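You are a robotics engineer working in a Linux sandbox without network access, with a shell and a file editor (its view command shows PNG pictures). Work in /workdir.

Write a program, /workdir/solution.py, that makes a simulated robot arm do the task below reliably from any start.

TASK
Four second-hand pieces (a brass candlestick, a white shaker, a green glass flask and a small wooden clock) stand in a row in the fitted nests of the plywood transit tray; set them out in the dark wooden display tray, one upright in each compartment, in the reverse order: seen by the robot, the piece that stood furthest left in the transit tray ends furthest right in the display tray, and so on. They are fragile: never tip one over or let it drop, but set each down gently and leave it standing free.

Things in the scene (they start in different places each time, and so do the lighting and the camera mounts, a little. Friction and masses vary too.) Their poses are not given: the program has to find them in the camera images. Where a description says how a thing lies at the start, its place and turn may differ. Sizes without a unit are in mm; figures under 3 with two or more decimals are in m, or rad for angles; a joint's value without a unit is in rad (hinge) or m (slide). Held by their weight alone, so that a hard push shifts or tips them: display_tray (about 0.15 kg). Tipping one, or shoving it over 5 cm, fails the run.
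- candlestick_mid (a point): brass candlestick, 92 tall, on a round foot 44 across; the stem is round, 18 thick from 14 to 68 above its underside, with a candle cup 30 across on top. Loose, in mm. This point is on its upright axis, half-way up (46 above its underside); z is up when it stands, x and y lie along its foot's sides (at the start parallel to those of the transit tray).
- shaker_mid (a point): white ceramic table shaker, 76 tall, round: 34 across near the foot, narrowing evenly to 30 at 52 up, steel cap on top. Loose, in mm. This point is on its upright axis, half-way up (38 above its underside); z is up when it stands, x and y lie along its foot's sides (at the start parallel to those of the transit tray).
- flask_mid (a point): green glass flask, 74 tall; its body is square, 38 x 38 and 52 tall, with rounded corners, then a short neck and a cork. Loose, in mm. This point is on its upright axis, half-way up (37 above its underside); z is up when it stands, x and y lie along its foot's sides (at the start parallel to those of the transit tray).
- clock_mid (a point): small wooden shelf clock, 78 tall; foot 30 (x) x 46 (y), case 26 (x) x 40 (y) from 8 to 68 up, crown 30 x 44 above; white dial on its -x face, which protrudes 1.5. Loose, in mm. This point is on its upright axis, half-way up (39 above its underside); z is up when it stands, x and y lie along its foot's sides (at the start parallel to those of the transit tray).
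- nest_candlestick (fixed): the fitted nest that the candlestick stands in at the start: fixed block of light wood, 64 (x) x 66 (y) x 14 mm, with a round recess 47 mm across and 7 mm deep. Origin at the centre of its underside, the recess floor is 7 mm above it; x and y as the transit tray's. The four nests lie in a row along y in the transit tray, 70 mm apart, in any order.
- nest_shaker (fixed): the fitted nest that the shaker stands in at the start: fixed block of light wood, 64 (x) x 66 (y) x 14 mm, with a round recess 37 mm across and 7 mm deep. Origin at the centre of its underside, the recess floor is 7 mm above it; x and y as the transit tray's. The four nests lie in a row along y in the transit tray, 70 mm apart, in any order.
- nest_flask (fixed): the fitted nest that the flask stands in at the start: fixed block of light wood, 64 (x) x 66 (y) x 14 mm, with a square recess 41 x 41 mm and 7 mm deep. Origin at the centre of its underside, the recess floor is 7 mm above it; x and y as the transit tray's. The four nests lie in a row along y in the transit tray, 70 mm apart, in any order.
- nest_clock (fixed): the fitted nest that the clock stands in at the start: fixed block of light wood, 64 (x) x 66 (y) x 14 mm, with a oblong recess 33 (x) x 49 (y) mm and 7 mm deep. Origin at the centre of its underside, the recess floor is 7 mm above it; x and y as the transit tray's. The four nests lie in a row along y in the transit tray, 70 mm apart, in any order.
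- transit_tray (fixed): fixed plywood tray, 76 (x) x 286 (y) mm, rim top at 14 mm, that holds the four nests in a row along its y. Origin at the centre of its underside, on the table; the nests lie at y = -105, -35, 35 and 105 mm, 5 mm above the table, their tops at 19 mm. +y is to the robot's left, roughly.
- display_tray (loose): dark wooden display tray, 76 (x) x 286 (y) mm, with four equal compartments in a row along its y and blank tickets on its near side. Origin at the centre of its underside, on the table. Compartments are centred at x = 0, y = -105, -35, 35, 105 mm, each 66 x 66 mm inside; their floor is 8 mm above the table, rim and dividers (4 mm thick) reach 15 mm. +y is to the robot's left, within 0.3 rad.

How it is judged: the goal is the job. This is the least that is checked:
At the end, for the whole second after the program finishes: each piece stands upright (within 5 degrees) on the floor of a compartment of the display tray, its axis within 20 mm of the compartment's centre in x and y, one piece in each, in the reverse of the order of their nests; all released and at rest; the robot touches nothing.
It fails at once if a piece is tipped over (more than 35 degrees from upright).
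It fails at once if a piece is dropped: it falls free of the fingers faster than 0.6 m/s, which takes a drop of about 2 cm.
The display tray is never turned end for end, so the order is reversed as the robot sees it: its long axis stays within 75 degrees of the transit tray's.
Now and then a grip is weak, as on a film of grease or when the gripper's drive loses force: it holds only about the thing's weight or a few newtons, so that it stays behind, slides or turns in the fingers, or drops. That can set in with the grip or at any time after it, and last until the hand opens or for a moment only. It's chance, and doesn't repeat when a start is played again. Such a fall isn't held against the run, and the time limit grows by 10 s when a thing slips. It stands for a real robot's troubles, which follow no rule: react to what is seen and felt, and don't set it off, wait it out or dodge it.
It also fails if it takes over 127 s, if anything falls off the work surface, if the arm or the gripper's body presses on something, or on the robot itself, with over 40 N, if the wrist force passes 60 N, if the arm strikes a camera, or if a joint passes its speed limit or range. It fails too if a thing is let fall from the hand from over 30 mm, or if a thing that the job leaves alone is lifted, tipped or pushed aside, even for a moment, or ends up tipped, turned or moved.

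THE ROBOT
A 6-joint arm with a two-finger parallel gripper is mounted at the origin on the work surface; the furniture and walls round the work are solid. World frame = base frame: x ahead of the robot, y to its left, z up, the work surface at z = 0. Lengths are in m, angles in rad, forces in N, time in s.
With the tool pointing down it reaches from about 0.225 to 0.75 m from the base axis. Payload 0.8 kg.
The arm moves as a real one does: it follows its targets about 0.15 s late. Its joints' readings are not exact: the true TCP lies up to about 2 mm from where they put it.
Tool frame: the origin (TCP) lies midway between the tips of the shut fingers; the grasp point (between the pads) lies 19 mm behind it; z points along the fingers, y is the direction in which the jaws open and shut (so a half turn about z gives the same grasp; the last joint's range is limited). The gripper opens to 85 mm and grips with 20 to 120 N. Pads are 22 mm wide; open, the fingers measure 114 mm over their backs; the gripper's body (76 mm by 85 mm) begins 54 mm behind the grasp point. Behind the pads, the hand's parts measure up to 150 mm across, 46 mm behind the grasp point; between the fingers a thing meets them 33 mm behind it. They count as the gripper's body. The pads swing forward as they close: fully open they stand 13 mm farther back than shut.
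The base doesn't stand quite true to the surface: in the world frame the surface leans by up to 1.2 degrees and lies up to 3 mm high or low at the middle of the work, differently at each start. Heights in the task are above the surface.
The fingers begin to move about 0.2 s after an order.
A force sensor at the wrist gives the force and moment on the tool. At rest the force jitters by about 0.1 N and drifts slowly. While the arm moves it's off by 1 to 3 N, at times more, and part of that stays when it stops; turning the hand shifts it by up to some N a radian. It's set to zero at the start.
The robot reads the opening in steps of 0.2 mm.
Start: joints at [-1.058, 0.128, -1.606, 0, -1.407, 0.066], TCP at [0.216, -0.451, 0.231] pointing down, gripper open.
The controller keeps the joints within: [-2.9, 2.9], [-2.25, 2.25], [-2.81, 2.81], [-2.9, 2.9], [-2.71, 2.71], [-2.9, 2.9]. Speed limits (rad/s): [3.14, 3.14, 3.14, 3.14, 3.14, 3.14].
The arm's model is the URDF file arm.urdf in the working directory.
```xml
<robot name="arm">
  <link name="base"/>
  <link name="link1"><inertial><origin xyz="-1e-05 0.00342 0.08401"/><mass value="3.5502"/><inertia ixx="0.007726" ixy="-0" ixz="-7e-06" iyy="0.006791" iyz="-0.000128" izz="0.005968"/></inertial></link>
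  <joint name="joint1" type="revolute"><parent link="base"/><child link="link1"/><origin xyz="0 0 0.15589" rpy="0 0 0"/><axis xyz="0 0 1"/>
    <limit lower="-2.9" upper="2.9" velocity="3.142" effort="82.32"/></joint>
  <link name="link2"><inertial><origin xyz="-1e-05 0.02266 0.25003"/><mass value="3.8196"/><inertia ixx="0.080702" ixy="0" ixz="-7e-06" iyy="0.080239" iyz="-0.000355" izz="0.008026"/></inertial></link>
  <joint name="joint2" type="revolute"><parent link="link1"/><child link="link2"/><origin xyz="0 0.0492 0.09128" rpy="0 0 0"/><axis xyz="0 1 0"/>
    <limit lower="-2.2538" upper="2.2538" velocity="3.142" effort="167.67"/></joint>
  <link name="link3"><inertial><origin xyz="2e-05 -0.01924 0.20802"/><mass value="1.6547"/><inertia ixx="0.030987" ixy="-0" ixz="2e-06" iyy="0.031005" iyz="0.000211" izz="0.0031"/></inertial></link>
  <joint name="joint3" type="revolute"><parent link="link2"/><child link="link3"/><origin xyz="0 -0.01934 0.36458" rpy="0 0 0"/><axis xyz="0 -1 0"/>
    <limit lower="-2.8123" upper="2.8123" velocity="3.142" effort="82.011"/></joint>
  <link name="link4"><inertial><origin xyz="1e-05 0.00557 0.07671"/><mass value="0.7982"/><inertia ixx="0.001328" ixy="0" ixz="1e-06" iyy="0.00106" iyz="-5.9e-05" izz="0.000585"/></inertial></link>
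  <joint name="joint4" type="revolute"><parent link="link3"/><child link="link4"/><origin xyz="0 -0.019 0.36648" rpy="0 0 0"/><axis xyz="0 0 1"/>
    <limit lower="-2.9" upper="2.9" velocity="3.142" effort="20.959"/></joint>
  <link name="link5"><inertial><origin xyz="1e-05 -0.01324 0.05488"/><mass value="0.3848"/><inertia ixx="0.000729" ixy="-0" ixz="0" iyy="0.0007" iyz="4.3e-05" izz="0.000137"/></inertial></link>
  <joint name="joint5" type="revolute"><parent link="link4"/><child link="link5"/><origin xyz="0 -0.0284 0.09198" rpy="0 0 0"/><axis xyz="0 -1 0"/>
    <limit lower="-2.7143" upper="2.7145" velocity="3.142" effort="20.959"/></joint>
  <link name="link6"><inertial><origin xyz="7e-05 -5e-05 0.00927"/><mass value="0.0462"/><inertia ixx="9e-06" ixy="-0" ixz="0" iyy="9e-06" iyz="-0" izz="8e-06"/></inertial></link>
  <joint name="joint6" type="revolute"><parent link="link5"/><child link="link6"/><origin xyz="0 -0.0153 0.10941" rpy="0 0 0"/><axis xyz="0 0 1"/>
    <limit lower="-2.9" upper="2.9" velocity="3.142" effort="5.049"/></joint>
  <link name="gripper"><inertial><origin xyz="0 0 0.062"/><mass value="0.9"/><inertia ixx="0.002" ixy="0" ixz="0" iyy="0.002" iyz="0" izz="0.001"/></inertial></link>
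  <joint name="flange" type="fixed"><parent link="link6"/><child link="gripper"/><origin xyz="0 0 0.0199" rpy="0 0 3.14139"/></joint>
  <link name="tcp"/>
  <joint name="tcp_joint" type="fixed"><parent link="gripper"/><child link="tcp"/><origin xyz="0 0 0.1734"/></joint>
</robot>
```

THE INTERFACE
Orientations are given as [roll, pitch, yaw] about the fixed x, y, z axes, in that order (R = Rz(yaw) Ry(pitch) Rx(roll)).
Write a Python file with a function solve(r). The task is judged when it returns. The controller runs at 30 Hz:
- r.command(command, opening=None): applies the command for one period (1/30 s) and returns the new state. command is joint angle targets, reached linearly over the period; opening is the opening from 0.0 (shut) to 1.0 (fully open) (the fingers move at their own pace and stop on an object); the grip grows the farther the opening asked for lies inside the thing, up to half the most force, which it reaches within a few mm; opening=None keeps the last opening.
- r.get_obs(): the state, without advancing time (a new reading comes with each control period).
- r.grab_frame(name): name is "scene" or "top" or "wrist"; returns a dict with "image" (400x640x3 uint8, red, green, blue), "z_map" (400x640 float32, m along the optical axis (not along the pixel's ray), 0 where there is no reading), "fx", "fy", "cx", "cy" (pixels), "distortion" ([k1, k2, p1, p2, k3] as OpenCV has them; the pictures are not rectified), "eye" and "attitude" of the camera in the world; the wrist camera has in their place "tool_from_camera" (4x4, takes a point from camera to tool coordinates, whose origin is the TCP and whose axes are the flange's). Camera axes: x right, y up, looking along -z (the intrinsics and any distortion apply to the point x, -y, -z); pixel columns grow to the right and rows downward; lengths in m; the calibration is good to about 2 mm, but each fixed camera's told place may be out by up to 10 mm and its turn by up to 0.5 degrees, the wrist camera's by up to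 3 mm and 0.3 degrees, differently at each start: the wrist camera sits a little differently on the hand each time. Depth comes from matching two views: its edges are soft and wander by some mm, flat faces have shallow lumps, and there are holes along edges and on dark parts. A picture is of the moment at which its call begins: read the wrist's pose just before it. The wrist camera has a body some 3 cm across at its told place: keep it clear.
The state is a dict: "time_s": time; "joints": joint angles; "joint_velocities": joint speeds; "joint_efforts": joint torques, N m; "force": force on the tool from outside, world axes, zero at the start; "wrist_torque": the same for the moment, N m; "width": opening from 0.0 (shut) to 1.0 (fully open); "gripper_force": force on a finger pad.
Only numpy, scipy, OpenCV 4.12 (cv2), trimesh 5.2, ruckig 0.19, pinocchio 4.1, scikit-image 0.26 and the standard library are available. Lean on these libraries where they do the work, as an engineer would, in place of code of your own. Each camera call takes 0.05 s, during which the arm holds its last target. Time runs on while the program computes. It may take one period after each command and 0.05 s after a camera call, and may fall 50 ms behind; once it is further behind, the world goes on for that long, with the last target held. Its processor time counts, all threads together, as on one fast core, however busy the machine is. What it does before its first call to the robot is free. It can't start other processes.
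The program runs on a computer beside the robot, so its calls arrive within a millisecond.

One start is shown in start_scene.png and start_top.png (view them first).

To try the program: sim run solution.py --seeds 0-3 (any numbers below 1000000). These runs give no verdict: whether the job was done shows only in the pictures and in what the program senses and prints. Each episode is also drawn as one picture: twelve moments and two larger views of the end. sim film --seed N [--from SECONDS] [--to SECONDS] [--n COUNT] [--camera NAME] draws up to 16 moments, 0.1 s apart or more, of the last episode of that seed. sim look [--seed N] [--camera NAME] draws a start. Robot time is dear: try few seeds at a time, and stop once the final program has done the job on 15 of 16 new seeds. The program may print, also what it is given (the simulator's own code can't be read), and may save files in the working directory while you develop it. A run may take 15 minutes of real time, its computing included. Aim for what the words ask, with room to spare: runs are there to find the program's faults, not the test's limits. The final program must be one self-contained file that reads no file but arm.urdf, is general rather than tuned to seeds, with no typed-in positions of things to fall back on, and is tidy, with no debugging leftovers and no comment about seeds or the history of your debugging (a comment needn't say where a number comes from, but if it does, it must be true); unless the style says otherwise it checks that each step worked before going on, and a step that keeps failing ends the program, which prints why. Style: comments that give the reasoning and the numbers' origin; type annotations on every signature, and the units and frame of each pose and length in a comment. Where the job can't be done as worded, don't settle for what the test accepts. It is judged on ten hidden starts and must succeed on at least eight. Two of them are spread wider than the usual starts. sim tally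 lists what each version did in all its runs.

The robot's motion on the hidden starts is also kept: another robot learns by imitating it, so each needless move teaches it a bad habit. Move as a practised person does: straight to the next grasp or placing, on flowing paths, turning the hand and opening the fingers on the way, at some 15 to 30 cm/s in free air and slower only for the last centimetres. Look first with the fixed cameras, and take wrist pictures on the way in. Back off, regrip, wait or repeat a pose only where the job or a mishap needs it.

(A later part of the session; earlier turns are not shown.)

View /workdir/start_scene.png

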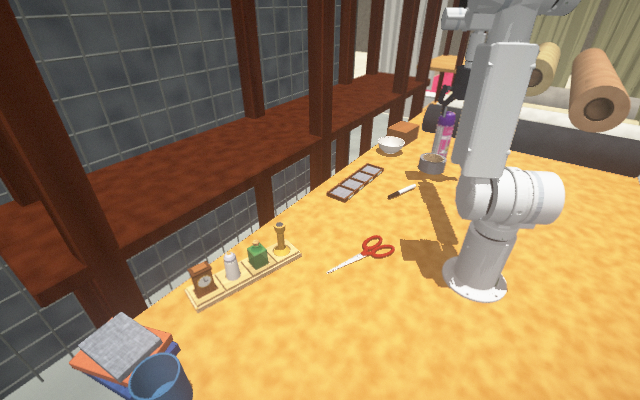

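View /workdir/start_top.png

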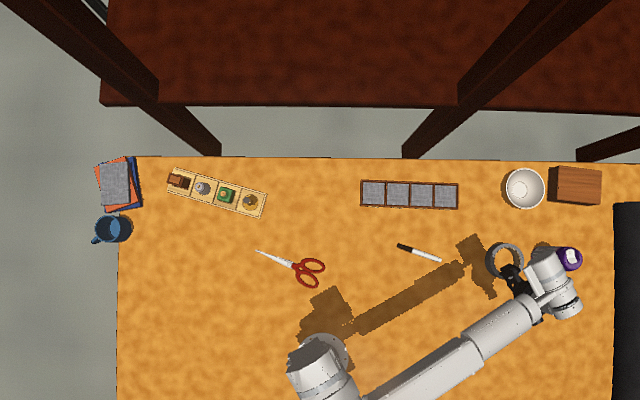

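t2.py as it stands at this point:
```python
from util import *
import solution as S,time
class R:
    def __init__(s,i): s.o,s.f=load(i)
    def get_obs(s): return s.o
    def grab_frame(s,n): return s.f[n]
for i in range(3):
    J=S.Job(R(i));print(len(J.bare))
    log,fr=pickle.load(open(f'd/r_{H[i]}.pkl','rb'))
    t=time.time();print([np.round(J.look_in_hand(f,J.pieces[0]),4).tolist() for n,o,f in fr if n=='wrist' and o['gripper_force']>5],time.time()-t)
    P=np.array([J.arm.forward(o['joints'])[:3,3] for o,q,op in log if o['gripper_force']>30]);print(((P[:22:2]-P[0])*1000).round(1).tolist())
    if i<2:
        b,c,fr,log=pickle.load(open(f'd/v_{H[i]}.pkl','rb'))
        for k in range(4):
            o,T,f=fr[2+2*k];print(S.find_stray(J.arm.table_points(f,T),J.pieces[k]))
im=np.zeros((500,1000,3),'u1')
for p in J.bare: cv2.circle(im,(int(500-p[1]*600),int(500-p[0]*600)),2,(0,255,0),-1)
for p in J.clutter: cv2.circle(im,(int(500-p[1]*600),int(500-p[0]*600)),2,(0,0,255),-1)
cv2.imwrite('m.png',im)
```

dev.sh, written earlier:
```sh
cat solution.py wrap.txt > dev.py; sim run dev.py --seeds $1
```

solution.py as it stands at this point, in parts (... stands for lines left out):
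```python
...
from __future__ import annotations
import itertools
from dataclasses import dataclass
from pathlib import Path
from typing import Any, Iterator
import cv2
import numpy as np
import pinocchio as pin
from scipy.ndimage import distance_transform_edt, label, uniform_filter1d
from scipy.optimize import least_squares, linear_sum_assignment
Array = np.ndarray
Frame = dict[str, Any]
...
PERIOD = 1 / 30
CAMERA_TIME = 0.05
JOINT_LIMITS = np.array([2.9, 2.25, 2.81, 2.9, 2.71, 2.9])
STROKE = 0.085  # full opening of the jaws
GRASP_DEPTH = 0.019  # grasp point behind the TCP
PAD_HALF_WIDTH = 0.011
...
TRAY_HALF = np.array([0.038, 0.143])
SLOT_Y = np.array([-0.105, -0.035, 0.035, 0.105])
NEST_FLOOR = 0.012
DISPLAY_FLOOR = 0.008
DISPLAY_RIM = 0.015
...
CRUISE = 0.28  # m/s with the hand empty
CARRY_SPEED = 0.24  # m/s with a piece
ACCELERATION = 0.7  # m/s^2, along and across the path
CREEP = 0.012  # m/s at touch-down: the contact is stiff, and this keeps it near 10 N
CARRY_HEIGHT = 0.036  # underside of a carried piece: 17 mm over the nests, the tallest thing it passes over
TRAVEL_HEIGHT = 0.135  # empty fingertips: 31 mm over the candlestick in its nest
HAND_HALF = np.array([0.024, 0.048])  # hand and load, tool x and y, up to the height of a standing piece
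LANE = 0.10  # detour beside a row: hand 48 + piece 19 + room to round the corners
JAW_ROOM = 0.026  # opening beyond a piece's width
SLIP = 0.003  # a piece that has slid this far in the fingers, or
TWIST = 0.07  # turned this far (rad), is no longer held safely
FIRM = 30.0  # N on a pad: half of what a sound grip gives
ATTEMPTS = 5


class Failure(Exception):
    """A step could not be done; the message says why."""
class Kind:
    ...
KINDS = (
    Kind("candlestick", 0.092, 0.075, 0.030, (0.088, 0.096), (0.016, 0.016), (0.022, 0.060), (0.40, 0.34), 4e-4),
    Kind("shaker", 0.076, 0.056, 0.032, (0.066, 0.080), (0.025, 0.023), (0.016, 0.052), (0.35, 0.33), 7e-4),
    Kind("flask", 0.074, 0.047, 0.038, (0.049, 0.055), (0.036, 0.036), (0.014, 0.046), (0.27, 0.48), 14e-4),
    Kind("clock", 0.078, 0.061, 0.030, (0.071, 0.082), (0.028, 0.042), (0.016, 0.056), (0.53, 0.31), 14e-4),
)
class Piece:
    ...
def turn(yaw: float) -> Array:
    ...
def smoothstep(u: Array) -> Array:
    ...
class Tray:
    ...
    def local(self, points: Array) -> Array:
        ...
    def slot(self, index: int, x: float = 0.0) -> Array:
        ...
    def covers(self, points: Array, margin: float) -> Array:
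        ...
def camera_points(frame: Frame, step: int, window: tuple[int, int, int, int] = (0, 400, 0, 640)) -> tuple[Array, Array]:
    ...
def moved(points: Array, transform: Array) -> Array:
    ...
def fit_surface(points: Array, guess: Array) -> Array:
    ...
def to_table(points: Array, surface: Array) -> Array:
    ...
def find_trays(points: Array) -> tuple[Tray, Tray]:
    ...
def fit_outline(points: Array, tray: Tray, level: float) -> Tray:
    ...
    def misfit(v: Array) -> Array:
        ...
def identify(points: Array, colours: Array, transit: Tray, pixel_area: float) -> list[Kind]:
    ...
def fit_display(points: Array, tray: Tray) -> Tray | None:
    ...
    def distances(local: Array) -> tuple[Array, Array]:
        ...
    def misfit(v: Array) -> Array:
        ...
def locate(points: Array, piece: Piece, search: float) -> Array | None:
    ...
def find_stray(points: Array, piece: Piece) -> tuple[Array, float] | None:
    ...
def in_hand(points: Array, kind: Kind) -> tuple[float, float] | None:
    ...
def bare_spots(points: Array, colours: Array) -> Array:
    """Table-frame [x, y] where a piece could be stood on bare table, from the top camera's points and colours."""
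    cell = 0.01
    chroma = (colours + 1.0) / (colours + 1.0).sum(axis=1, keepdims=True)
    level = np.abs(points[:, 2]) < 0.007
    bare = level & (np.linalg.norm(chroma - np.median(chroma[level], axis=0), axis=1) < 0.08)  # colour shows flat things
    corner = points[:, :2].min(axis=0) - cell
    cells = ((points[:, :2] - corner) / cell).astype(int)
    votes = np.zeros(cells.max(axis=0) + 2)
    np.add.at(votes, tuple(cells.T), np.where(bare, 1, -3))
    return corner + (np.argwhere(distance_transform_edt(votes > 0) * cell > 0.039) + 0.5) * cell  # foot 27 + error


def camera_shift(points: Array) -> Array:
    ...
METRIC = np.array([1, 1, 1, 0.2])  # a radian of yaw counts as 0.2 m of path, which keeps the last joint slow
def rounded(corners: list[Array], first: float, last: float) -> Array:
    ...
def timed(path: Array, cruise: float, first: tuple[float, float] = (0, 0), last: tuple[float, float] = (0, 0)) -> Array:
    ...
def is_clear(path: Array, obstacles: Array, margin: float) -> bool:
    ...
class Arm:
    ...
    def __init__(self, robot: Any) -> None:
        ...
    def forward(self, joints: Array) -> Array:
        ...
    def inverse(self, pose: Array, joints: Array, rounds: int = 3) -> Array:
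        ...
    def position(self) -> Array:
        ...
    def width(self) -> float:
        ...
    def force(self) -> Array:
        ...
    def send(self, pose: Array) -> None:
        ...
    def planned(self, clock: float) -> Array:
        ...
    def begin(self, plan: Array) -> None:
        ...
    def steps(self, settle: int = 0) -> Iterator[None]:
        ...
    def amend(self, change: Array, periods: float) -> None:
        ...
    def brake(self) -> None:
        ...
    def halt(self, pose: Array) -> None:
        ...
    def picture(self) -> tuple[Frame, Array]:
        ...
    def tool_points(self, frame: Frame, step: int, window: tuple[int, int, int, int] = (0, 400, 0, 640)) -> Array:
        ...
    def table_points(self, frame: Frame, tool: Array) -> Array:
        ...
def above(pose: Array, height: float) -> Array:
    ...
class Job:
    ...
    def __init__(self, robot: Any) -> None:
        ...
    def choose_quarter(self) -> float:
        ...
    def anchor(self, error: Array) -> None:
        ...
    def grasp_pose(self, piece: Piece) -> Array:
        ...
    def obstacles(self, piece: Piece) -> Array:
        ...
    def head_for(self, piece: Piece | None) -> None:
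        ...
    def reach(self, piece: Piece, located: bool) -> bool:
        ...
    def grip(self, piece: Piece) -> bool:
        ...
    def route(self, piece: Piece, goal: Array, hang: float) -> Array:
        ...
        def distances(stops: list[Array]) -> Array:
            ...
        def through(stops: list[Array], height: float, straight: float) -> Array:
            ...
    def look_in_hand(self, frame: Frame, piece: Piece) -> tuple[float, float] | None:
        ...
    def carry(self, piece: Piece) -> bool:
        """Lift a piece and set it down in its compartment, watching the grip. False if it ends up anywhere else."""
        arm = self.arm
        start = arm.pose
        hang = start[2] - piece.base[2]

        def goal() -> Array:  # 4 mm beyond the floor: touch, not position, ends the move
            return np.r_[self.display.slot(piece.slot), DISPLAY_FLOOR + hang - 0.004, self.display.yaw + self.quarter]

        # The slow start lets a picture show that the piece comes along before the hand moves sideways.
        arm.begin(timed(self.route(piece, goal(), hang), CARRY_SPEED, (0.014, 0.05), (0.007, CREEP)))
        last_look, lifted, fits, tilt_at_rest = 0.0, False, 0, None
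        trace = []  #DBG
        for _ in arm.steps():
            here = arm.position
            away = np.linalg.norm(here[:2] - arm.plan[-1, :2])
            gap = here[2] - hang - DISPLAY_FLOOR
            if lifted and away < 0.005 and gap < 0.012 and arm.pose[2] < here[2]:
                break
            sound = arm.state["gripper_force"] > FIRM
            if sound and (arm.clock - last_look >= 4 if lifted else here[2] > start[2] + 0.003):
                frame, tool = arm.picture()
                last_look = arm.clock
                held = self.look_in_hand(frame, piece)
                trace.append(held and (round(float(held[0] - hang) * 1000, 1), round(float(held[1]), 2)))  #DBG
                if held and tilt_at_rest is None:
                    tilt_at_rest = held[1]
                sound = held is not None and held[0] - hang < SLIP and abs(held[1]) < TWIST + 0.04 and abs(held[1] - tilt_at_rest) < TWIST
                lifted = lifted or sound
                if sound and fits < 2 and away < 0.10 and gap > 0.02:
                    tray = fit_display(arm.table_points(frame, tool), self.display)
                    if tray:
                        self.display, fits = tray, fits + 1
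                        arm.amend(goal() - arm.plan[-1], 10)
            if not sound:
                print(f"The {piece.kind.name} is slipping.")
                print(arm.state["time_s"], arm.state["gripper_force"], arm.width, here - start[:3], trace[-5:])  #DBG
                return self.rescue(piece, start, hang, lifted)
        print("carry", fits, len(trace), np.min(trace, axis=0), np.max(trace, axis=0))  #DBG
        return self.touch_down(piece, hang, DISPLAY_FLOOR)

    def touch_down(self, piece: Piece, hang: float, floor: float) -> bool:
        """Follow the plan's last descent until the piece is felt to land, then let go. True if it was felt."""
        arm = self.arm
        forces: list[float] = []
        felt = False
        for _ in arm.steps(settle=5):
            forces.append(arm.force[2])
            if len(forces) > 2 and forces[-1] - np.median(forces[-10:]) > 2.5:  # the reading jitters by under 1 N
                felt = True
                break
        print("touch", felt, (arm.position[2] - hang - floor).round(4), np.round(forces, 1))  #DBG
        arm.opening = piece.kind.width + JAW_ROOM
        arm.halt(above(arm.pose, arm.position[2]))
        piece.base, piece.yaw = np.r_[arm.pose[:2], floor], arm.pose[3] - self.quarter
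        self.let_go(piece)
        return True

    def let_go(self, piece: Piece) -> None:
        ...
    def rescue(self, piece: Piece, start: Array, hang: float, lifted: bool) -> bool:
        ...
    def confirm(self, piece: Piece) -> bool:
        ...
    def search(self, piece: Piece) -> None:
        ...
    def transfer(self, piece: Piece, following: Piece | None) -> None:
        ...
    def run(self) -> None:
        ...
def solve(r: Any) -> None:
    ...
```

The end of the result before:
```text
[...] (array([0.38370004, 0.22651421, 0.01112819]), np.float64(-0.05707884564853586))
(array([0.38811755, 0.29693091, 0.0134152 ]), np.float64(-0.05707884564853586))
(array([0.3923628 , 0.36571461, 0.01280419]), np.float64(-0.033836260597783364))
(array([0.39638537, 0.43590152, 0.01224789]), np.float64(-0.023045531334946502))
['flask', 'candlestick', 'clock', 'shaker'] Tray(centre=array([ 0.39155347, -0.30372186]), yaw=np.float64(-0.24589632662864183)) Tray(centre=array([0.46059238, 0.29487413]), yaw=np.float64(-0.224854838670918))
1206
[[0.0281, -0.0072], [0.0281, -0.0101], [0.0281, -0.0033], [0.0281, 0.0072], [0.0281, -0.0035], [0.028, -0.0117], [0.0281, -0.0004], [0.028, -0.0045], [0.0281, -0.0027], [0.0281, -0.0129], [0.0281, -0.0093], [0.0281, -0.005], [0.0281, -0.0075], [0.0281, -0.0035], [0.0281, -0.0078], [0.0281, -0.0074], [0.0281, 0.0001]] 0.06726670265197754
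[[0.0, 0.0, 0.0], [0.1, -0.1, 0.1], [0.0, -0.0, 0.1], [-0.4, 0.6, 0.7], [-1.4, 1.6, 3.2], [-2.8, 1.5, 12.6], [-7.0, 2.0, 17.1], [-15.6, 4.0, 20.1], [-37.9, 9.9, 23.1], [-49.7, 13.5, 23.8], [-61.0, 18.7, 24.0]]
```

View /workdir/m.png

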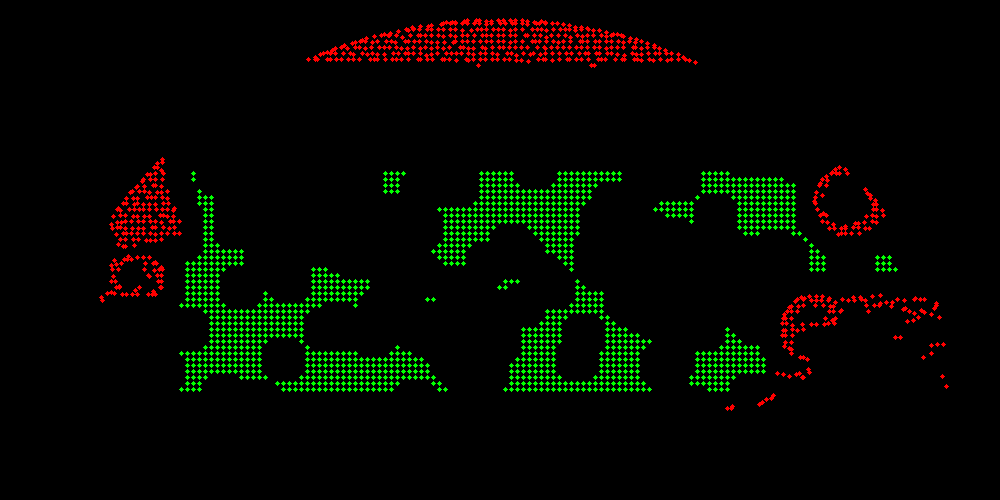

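```bash
cd /workdir; cat > ed.py <<'E'
class Ed:
    def __enter__(s): s.t=open('solution.py').read(); return s
    def __call__(s,a,b): assert s.t.count(a)==1,(s.t.count(a),a); s.t=s.t.replace(a,b)
    def __exit__(s,e,*a):
        if e is None: open('solution.py','w').write(s.t)
E
python3 - <<'E'
from ed import Ed
with Ed() as rep:
    rep("np.abs(points[:, 2]) < 0.007\n","np.abs(points[:, 2]) < 0.009\n")
    rep("np.where(bare, 1, -3))","np.where(bare, 1, -2))")
    rep("""    return corner + (np.argwhere(distance_transform_edt(votes > 0) * cell > 0.039) + 0.5) * cell  # foot 27 + error
""","""    room = distance_transform_edt(votes > 0) * cell
    spots = corner + (np.argwhere(room > 0.039) + 0.5) * cell  # the widest foot reaches 27 mm from its axis
    return spots[np.linalg.norm(spots, axis=1) > 0.26]  # the arm reaches no nearer than 0.225
""")
    rep("SLIP = 0.003 ","SLIP = 0.0015 ")
    rep("""        last_look, lifted, fits, tilt_at_rest = 0.0, False, 0, None
""","""        gripped = self.look_in_hand(arm.picture()[0], piece)  # the arm lags, so this shows the piece still at rest
        if gripped is None:
            arm.halt(start)
            return False
        last_look, lifted, fits = 0.0, False, 0
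""")
    rep("""                if held and tilt_at_rest is None:
                    tilt_at_rest = held[1]
                sound = held is not None and held[0] - hang < SLIP and abs(held[1]) < TWIST + 0.04 and abs(held[1] - tilt_at_rest) < TWIST
""","""                sound = held is not None and held[0] - gripped[0] < SLIP and abs(held[1]) < TWIST
""")
    rep("here[2] > start[2] + 0.003","here[2] > start[2] + 0.002")
    rep("TWIST = 0.07  # turned this far (rad)","TWIST = 0.10  # leans this much (rad)")
E
OMP_NUM_THREADS=1 python3 t2.py >/dev/null; bash dev.sh 0-3
```

View /workdir/m.png

```text
seed 0: stopped at 29.50 s: the program stopped with an error, or used up its computing time (29.5 s, 0.23 s of it while the program computed)
  peaks (forces smoothed over 0.04 s; joint_speed as a share of its limit): {'wrist_N': 11.76, 'joint_speed': 0.34}
  printed:
    Traceback (most recent call last):
      File "/workdir/dev.py", line 856, in solve
        print('log',h); pickle.dump((w.log,w.fr),open(f'/workdir/d/r_{h}.pkl','wb'))
                        ~~~~~~~~~~~^^^^^^^^^^^^^^^^^^^^^^^^^^^^^^^^^^^^^^^^^^^^^^^^^
    OSError: [Errno 27] File too large
    ['candlestick', 'flask', 'shaker', 'clock'] Tray(centre=array([ 0.45459961, -0.26204913]), yaw=np.float64(0.1261563480759179)) Tray(centre=array([0.46385262, 0.12100041]), yaw=np.float64(-0.27579970987979996))
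    seen [ 0.444 -0.374  0.179] [-0.0032  0.0019  0.    ]
    carry 2 17 [-0.6  -0.01] [-0.6   0.01]
    touch True 0.0003 [-3.  -3.5 -3.2 -3.  -2.7 -2.8 -2.8 -2.8 -2.8 -2.7 -2.7  4.6]
    placed [ 0.0003 -0.0013]
    seen [ 0.457 -0.267  0.131] [-0.0005 -0.0014  0.    ]
    carry 2 15 [-0.2  -0.01] [-0.2  0. ]
    touch True -0.0 [-2.  -2.  -1.7 -1.4 -1.5 -1.3 -1.4 -1.6 -1.5 -1.2 -1.6 12. ]
    placed [ 0.0003 -0.0008]
    seen [ 0.448 -0.201  0.129] [-0.0008 -0.0021  0.    ]
    carry 2 13 [1.4  0.03] [1.6  0.06]
    touch True 0.0001 [-1.3 -1.2 -1.2 -1.2 -1.2 -1.1 -1.3 -1.2 -1.1 12.6]
    placed [ 0.0005 -0.0015]
    seen [ 0.44  -0.129  0.13 ] [-0.0009 -0.0015  0.    ]
    carry 2 7 [-0.6 -0. ] [-0.5 -0. ]
    touch True -0.0001 [-2.4 -2.3 -1.9 -2.  -1.8 -1.5 -1.7 -1.6 -2.  -1.9  6.5]
    placed [ 0.0003 -0.0003]
    All four pieces stand in the display tray.
    log 342ba1
seed 1: stopped at 39.76 s: the program stopped with an error, or used up its computing time (39.76 s, 0.36 s of it while the program computed)
  peaks (forces smoothed over 0.04 s; joint_speed as a share of its limit): {'wrist_N': 13.23, 'joint_speed': 0.33}
  printed:
    Traceback (most recent call last):
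      File "/workdir/dev.py", line 856, in solve
        print('log',h); pickle.dump((w.log,w.fr),open(f'/workdir/d/r_{h}.pkl','wb'))
                        ~~~~~~~~~~~^^^^^^^^^^^^^^^^^^^^^^^^^^^^^^^^^^^^^^^^^^^^^^^^^
    OSError: [Errno 27] File too large
    ['shaker', 'candlestick', 'clock', 'flask'] Tray(centre=array([0.38366899, 0.34872582]), yaw=np.float64(-0.06211227162056174)) Tray(centre=array([ 0.38992541, -0.17468241]), yaw=np.float64(0.2502345682336329))
    seen [0.371 0.221 0.175] [ 0.0077 -0.0181  0.    ]
    carry 2 9 [1.   0.04] [1.1  0.05]
    touch True 0.0004 [-1.7 -1.6 -1.2 -1.2 -1.  -0.9 -0.8 -0.8 -0.8 -0.9 11.6]
    placed [ 0.0001 -0.0006]
    seen [0.388 0.267 0.13 ] [-0.0003  0.0016  0.    ]
    carry 2 15 [-0.8  -0.01] [-0.7   0.01]
    touch True 0.0005 [-2.5 -3.1 -3.1 -2.7 -2.7 -2.7 -2.8 -2.5 -2.4 -2.6 -2.5  3.3]
    placed [ 0.0007 -0.0009]
    seen [0.393 0.338 0.131] [-0.0011  0.0005  0.    ]
    carry 2 17 [-0.6 -0. ] [-0.5   0.02]
    touch True 0.0002 [-1.5 -1.6 -1.5 -1.7 -1.6 -1.5 -1.6 -1.5 -1.4 -1.4 -1.3  4. ]
    placed [ 0.0002 -0.0011]
    seen [0.398 0.41  0.13 ] [-0.0017 -0.0001  0.    ]
    The flask is slipping.
    28.625 20.009395480155945 0.03741990632318501 [-1.44948305e-04 -9.41988427e-05  7.51311932e-04] []
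    rescue (np.float64(0.02936313097320331), np.float64(0.006202791141664216)) 0.027999999999999994 0.037659777517564406 7.275504693388939
    touch False -0.0049 [0.7 0.7 0.7 0.6 0.7 0.7 0.8 0.6 0.8 0.6 0.6 0.7 0.5 0.5 0.7 0.8 0.7 0.9
     0.8 0.7 0.7 0.8 0.9]
    search (array([0.39609742, 0.43521425, 0.01222534]), np.float64(-0.05902004397195437)) [0.3962433  0.43531775 0.012     ]
    carry 2 20 [-0.3  0. ] [-0.1   0.01]
    touch True 0.0003 [-1.9 -2.  -2.  -1.6 -1.5 -1.9 -1.8 -1.6 -1.6 -1.5 -1.3  8.1]
    placed [ 0.0002 -0.0012]
    All four pieces stand in the display tray.
    log 32cda8
seed 2: stopped at 38.96 s: the program stopped with an error, or used up its computing time (38.96 s, 0.39 s of it while the program computed)
  peaks (forces smoothed over 0.04 s; joint_speed as a share of its limit): {'wrist_N': 10.86, 'joint_speed': 0.38}
  printed:
    Traceback (most recent call last):
      File "/workdir/dev.py", line 856, in solve
        print('log',h); pickle.dump((w.log,w.fr),open(f'/workdir/d/r_{h}.pkl','wb'))
                        ~~~~~~~~~~~^^^^^^^^^^^^^^^^^^^^^^^^^^^^^^^^^^^^^^^^^^^^^^^^^
    OSError: [Errno 27] File too large
    ['flask', 'candlestick', 'clock', 'shaker'] Tray(centre=array([ 0.39263631, -0.30318842]), yaw=np.float64(-0.23878408686167635)) Tray(centre=array([0.46125134, 0.29489268]), yaw=np.float64(-0.23074912527648409))
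    seen [ 0.343 -0.413  0.184] [-0.0107 -0.0017  0.    ]
    carry 2 21 [ 0.1  -0.01] [ 0.2 -0. ]
    touch True 0.0003 [-1.5 -1.7 -1.2 -1.1 -1.3 -1.5 -1.7 -1.7 -1.1  8.1]
    placed [-0.0003  0.0004]
    seen [ 0.377 -0.312  0.13 ] [0.0005 0.0007 0.    ]
    The candlestick is slipping.
    13.4917 17.962938845157623 0.028064929742388757 [-0.00030019  0.00028586  0.00064655] []
    rescue (np.float64(0.05696665669855962), np.float64(0.004359712942183807)) 0.055999999999999994 0.02830480093676815 14.285213872790337
    touch False -0.0051 [ 1.3  1.2  1.1  1.3  1.3  1.2  1.2  1.4  1.3  1.3 -1.7 -1.4 -1.1 -1.
     -0.8 -1.2 -1.7 -1.8 -2.  -2.  -2.  -1.8 -1.7 -1.7]
    search (array([ 0.374724  , -0.33746001,  0.01309219]), np.float64(-0.2387840868616764)) [ 0.37414515 -0.33824681  0.012     ]
    carry 2 18 [ 0.3  -0.01] [0.5  0.01]
    touch True 0.0012 [-2.9 -3.2 -2.6 -2.9 -2.8 -2.7 -2.6  3.6]
    placed [ 0.0003 -0.001 ]
    seen [ 0.393 -0.243  0.13 ] [ 0.0012 -0.0001  0.    ]
    carry 2 15 [-0.4  -0.02] [-0.3 -0. ]
    touch True 0.0001 [-1.8 -1.3 -1.7 -1.7 -1.7 -1.4 -1.6 -1.8 -1.6 -1.4 -1.3 -1.3  5.6]
    placed [-0.0001 -0.0005]
    seen [ 0.408 -0.179  0.129] [ 0.0011 -0.0009  0.    ]
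    carry 2 11 [1.6  0.03] [1.8  0.05]
    touch True 0.0003 [-1.5 -1.4 -1.5 -1.3 -1.2 -1.  -0.8 -0.9  4.7]
    placed [-0.0006 -0.0013]
    All four pieces stand in the display tray.
    log 419b6a
seed 3: stopped at 28.57 s: the program stopped with an error, or used up its computing time (28.57 s, 0.21 s of it while the program computed)
  peaks (forces smoothed over 0.04 s; joint_speed as a share of its limit): {'wrist_N': 11.43, 'joint_speed': 0.33}
  printed:
    Traceback (most recent call last):
      File "/workdir/dev.py", line 856, in solve
        print('log',h); pickle.dump((w.log,w.fr),open(f'/workdir/d/r_{h}.pkl','wb'))
                        ~~~~~~~~~~~^^^^^^^^^^^^^^^^^^^^^^^^^^^^^^^^^^^^^^^^^^^^^^^^^
    OSError: [Errno 27] File too large
    ['candlestick', 'clock', 'shaker', 'flask'] Tray(centre=array([0.42964877, 0.20873244]), yaw=np.float64(-0.1796102211458548)) Tray(centre=array([ 0.47079063, -0.12829688]), yaw=np.float64(0.0501977100952888))
    seen [0.402 0.081 0.176] [-0.001  0.01   0.   ]
    carry 2 6 [-0.4 -0. ] [-0.4   0.01]
    touch True 0.0007 [-3.5 -3.7 -3.6 -3.5 -3.3 -3.4 -2.9 -3.  -2.9  5.5]
    placed [ 0.0006 -0.0005]
    seen [0.429 0.156 0.131] [ 0.0005 -0.0015  0.    ]
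    carry 2 11 [-0.1  -0.01] [-0.  0.]
    touch True 0.0003 [-2.7 -2.4 -2.4 -2.4 -2.1 -2.1 -2.1 -2.2 -2.2 10.6]
    placed [ 0.0003 -0.0005]
    seen [0.437 0.228 0.129] [ 0.001  -0.0027  0.    ]
    carry 2 13 [1.8  0.03] [2.   0.05]
    touch True 0.0006 [-2.5 -2.3 -2.1 -2.1 -1.8 -1.8 -1.6 -1.4 -1.6 -1.6  8.6]
    placed [-0.0002 -0.0001]
    seen [0.448 0.294 0.13 ] [ 0.0023 -0.0031  0.    ]
    carry 2 16 [ 0.3  -0.01] [0.4  0.01]
    touch True 0.0005 [-2.2 -2.  -2.  -1.8 -1.8 -1.7 -1.7 -1.8  1.9]
    placed [0.0003 0.0003]
    All four pieces stand in the display tray.
    log a147fa
seed 0 drawn, picture: /workdir/pics/film_15_0.png
seed 1 drawn, picture: /workdir/pics/film_15_1.png
seed 2 drawn, picture: /workdir/pics/film_15_2.png
seed 3 drawn, picture: /workdir/pics/film_15_3.png
4 run
```

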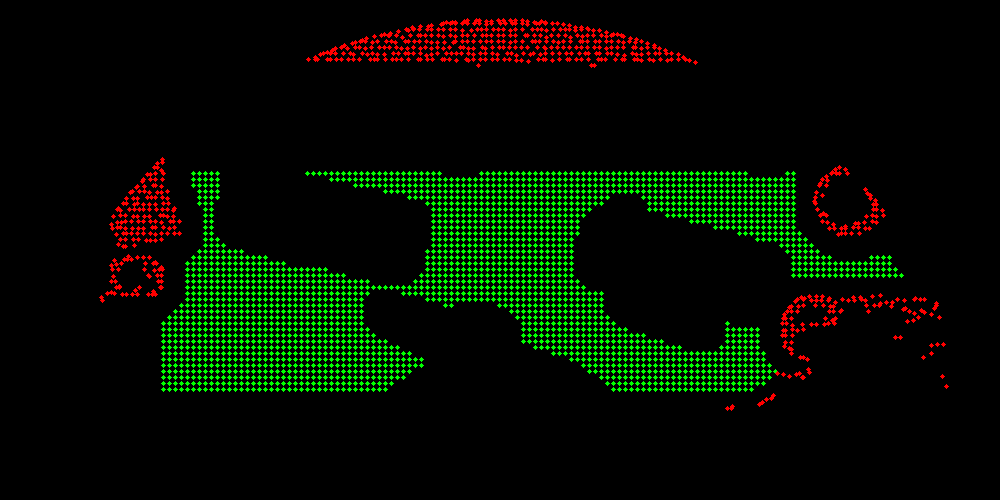

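View /workdir/pics/film_15_2.png

```bash
cd /workdir; python3 - <<'E'
from ed import Ed
s=open('wrap.txt').read()
s=s.replace("pickle.dump((w.log,w.fr),","ts=globals().get('SLIPS',[]); pickle.dump((w.log,[x for x in w.fr if x[0]=='top' or any(-.6<x[1]['time_s']-t<6 for t in ts)][:24]),")
s+="SLIPS=[]\n"
open('wrap.txt','w').write(s)
with Ed() as rep:
    rep("""                print(arm.state["time_s"],""","""                SLIPS.append(arm.state["time_s"])  #DBG
                print(arm.state["time_s"],""")
    rep(""", np.round(forces, 1))  #DBG""",""", len(forces))  #DBG""")
E
bash dev.sh 4-9 | grep -vE "^    (seen|touch True|placed \[|\[')"
```

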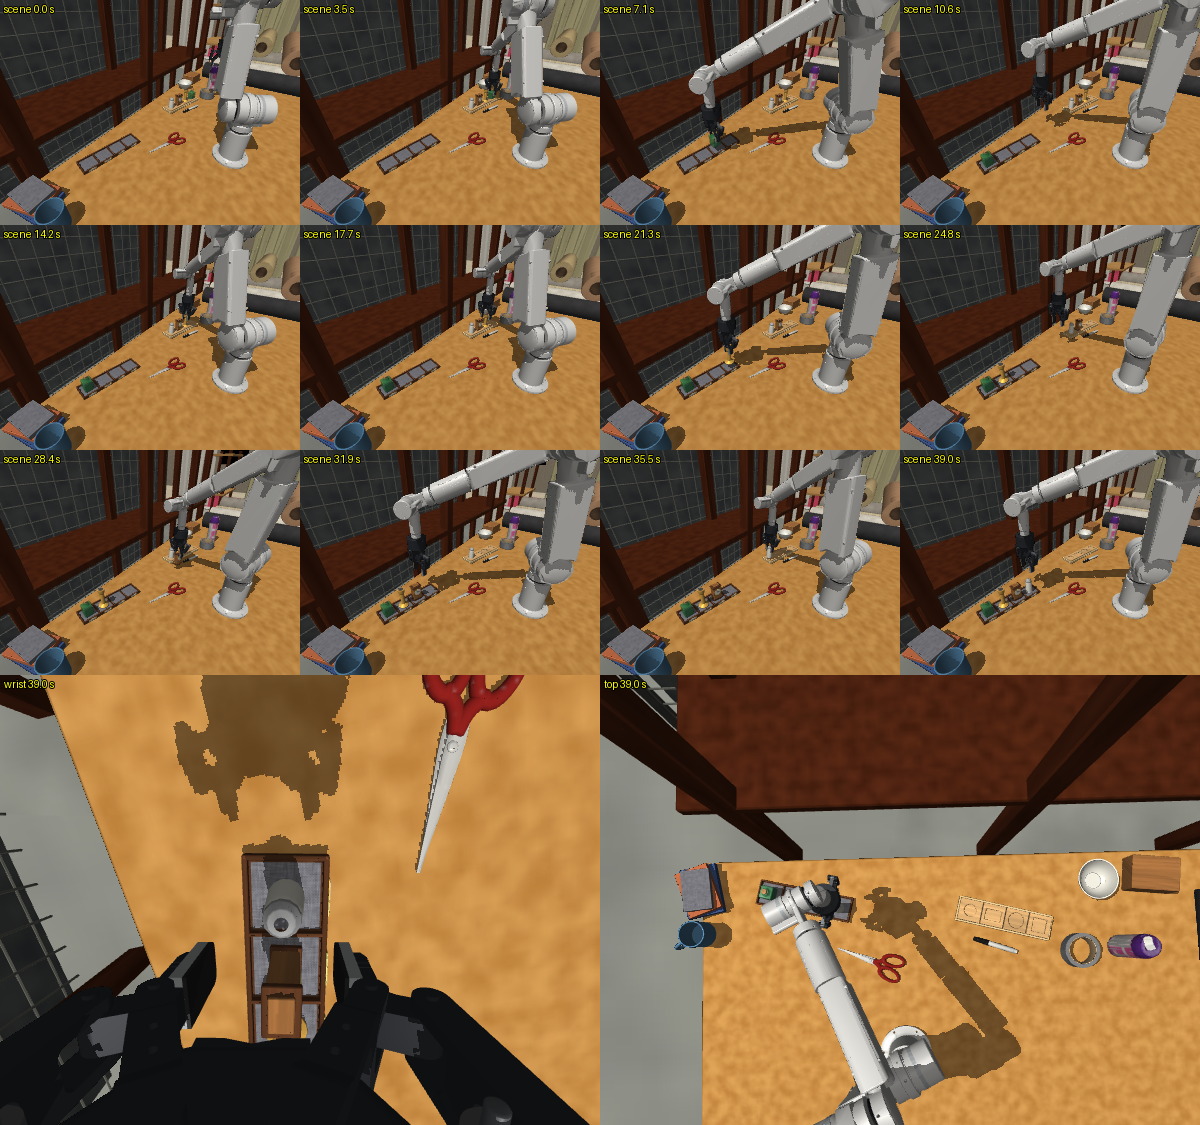

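```text
seed 4: ran (41.33 s, 0.23 s of it while the program computed)
  peaks (forces smoothed over 0.04 s; joint_speed as a share of its limit): {'wrist_N': 9.66, 'joint_speed': 0.33}
  printed:
    The clock is slipping.
    3.5917 24.41477805376053 0.02926428571428572 [-1.70626650e-04  6.77136067e-05  2.06974325e-04] []
    rescue (np.float64(0.04255417711623386), np.float64(0.0025041695092284035)) 0.041999999999999996 0.0297440281030445 7.075949460268021
    touch False -0.0049 24
    search (array([ 0.42489442, -0.21468605,  0.01257369]), np.float64(-0.179446324252575)) [ 0.42435736 -0.21565467  0.012     ]
    carry 2 18 [-0.1  0. ] [-0.    0.01]
    carry 2 15 [-0.2  -0.01] [-0.1 -0. ]
    The shaker is slipping.
    25.3917 10.609057783149183 0.02998389929742389 [-6.94045695e-04  9.72968395e-05  1.64448040e-03] []
    rescue (np.float64(0.04193225868806284), np.float64(0.0409209877801702)) 0.037000000000000005 0.03046364168618267 3.083032078739052
    touch False -0.0047 13
    search (array([ 0.4491798 , -0.07839937,  0.01071274]), np.float64(-0.18240123141554454)) [ 0.44869992 -0.07870374  0.012     ]
    carry 2 12 [0.1  0.03] [0.2  0.05]
    carry 2 7 [-0.8  -0.02] [-0.7  -0.01]
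    All four pieces stand in the display tray.
    log 661d85
seed 5: ran (36.94 s, 0.21 s of it while the program computed)
  peaks (forces smoothed over 0.04 s; joint_speed as a share of its limit): {'wrist_N': 9.01, 'joint_speed': 0.32}
  printed:
    carry 2 10 [-0.3  -0.01] [-0.2   0.01]
    carry 2 15 [-0.5  -0.01] [-0.4 -0. ]
    carry 2 17 [1.6  0.04] [1.7  0.06]
    carry 2 20 [-0.8  -0.01] [-0.6   0.01]
    All four pieces stand in the display tray.
    log 392ba1
seed 6: ran (32.32 s, 0.21 s of it while the program computed)
  peaks (forces smoothed over 0.04 s; joint_speed as a share of its limit): {'wrist_N': 10.13, 'joint_speed': 0.33}
  printed:
    carry 2 18 [-0.6  -0.02] [-0.5 -0. ]
    carry 2 16 [1.4  0.02] [1.5  0.04]
    carry 2 13 [-0.5  0. ] [-0.5   0.01]
    carry 2 8 [-0.2  -0.02] [-0.1 -0. ]
    All four pieces stand in the display tray.
    log d94d12
seed 7: ran (37.73 s, 0.21 s of it while the program computed)
  peaks (forces smoothed over 0.04 s; joint_speed as a share of its limit): {'wrist_N': 9.03, 'joint_speed': 0.27}
  printed:
    carry 2 11 [1.9  0.04] [2.1  0.06]
    carry 2 15 [ 0.   -0.01] [ 0.1 -0. ]
    carry 2 18 [-0.2  0. ] [-0.1   0.03]
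    carry 2 21 [ 0.5  -0.01] [0.6  0.01]
    All four pieces stand in the display tray.
    log b12f33
seed 8: ran (34.44 s, 0.21 s of it while the program computed)
  peaks (forces smoothed over 0.04 s; joint_speed as a share of its limit): {'wrist_N': 9.62, 'joint_speed': 0.29}
  printed:
    carry 2 19 [-0.7  0. ] [-0.6   0.01]
    carry 2 17 [1.4  0.03] [1.7  0.05]
    carry 2 14 [ 0.   -0.01] [ 0.1 -0. ]
    carry 1 10 [-0.5 -0. ] [-0.4   0.01]
    All four pieces stand in the display tray.
    log 9ae7df
seed 9: ran (44.63 s, 0.23 s of it while the program computed)
  peaks (forces smoothed over 0.04 s; joint_speed as a share of its limit): {'wrist_N': 9.52, 'joint_speed': 0.26}
  printed:
    carry 2 7 [-1.   -0.01] [-0.9   0.01]
    carry 1 12 [-0.3  -0.01] [-0.2   0.01]
    touch False -0.0039 27
    placed None
    The flask does not stand as it should.
    search (array([ 0.50087881, -0.10969492,  0.00845371]), np.float64(0.15687235552289747)) [ 0.50105848 -0.11054737  0.008     ]
    carry 1 3 [0. 0.] [0.   0.01]
    placed None
    The flask does not stand as it should.
    search (array([ 0.50169533, -0.11061405,  0.00840915]), np.float64(0.13572495064301315)) [ 0.50188331 -0.1110854   0.008     ]
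    carry 1 3 [-0.1  0. ] [-0.    0.01]
    carry 2 14 [-0.8  -0.01] [-0.8   0.01]
    carry 2 17 [1.4  0.03] [1.5  0.05]
    All four pieces stand in the display tray.
    log 464406
seed 4 drawn, picture: /workdir/pics/film_21_4.png
seed 5 drawn, picture: /workdir/pics/film_21_5.png
seed 6 drawn, picture: /workdir/pics/film_21_6.png
seed 7 drawn, picture: /workdir/pics/film_21_7.png
seed 8 drawn, picture: /workdir/pics/film_21_8.png
seed 9 drawn, picture: /workdir/pics/film_21_9.png
6 run
```

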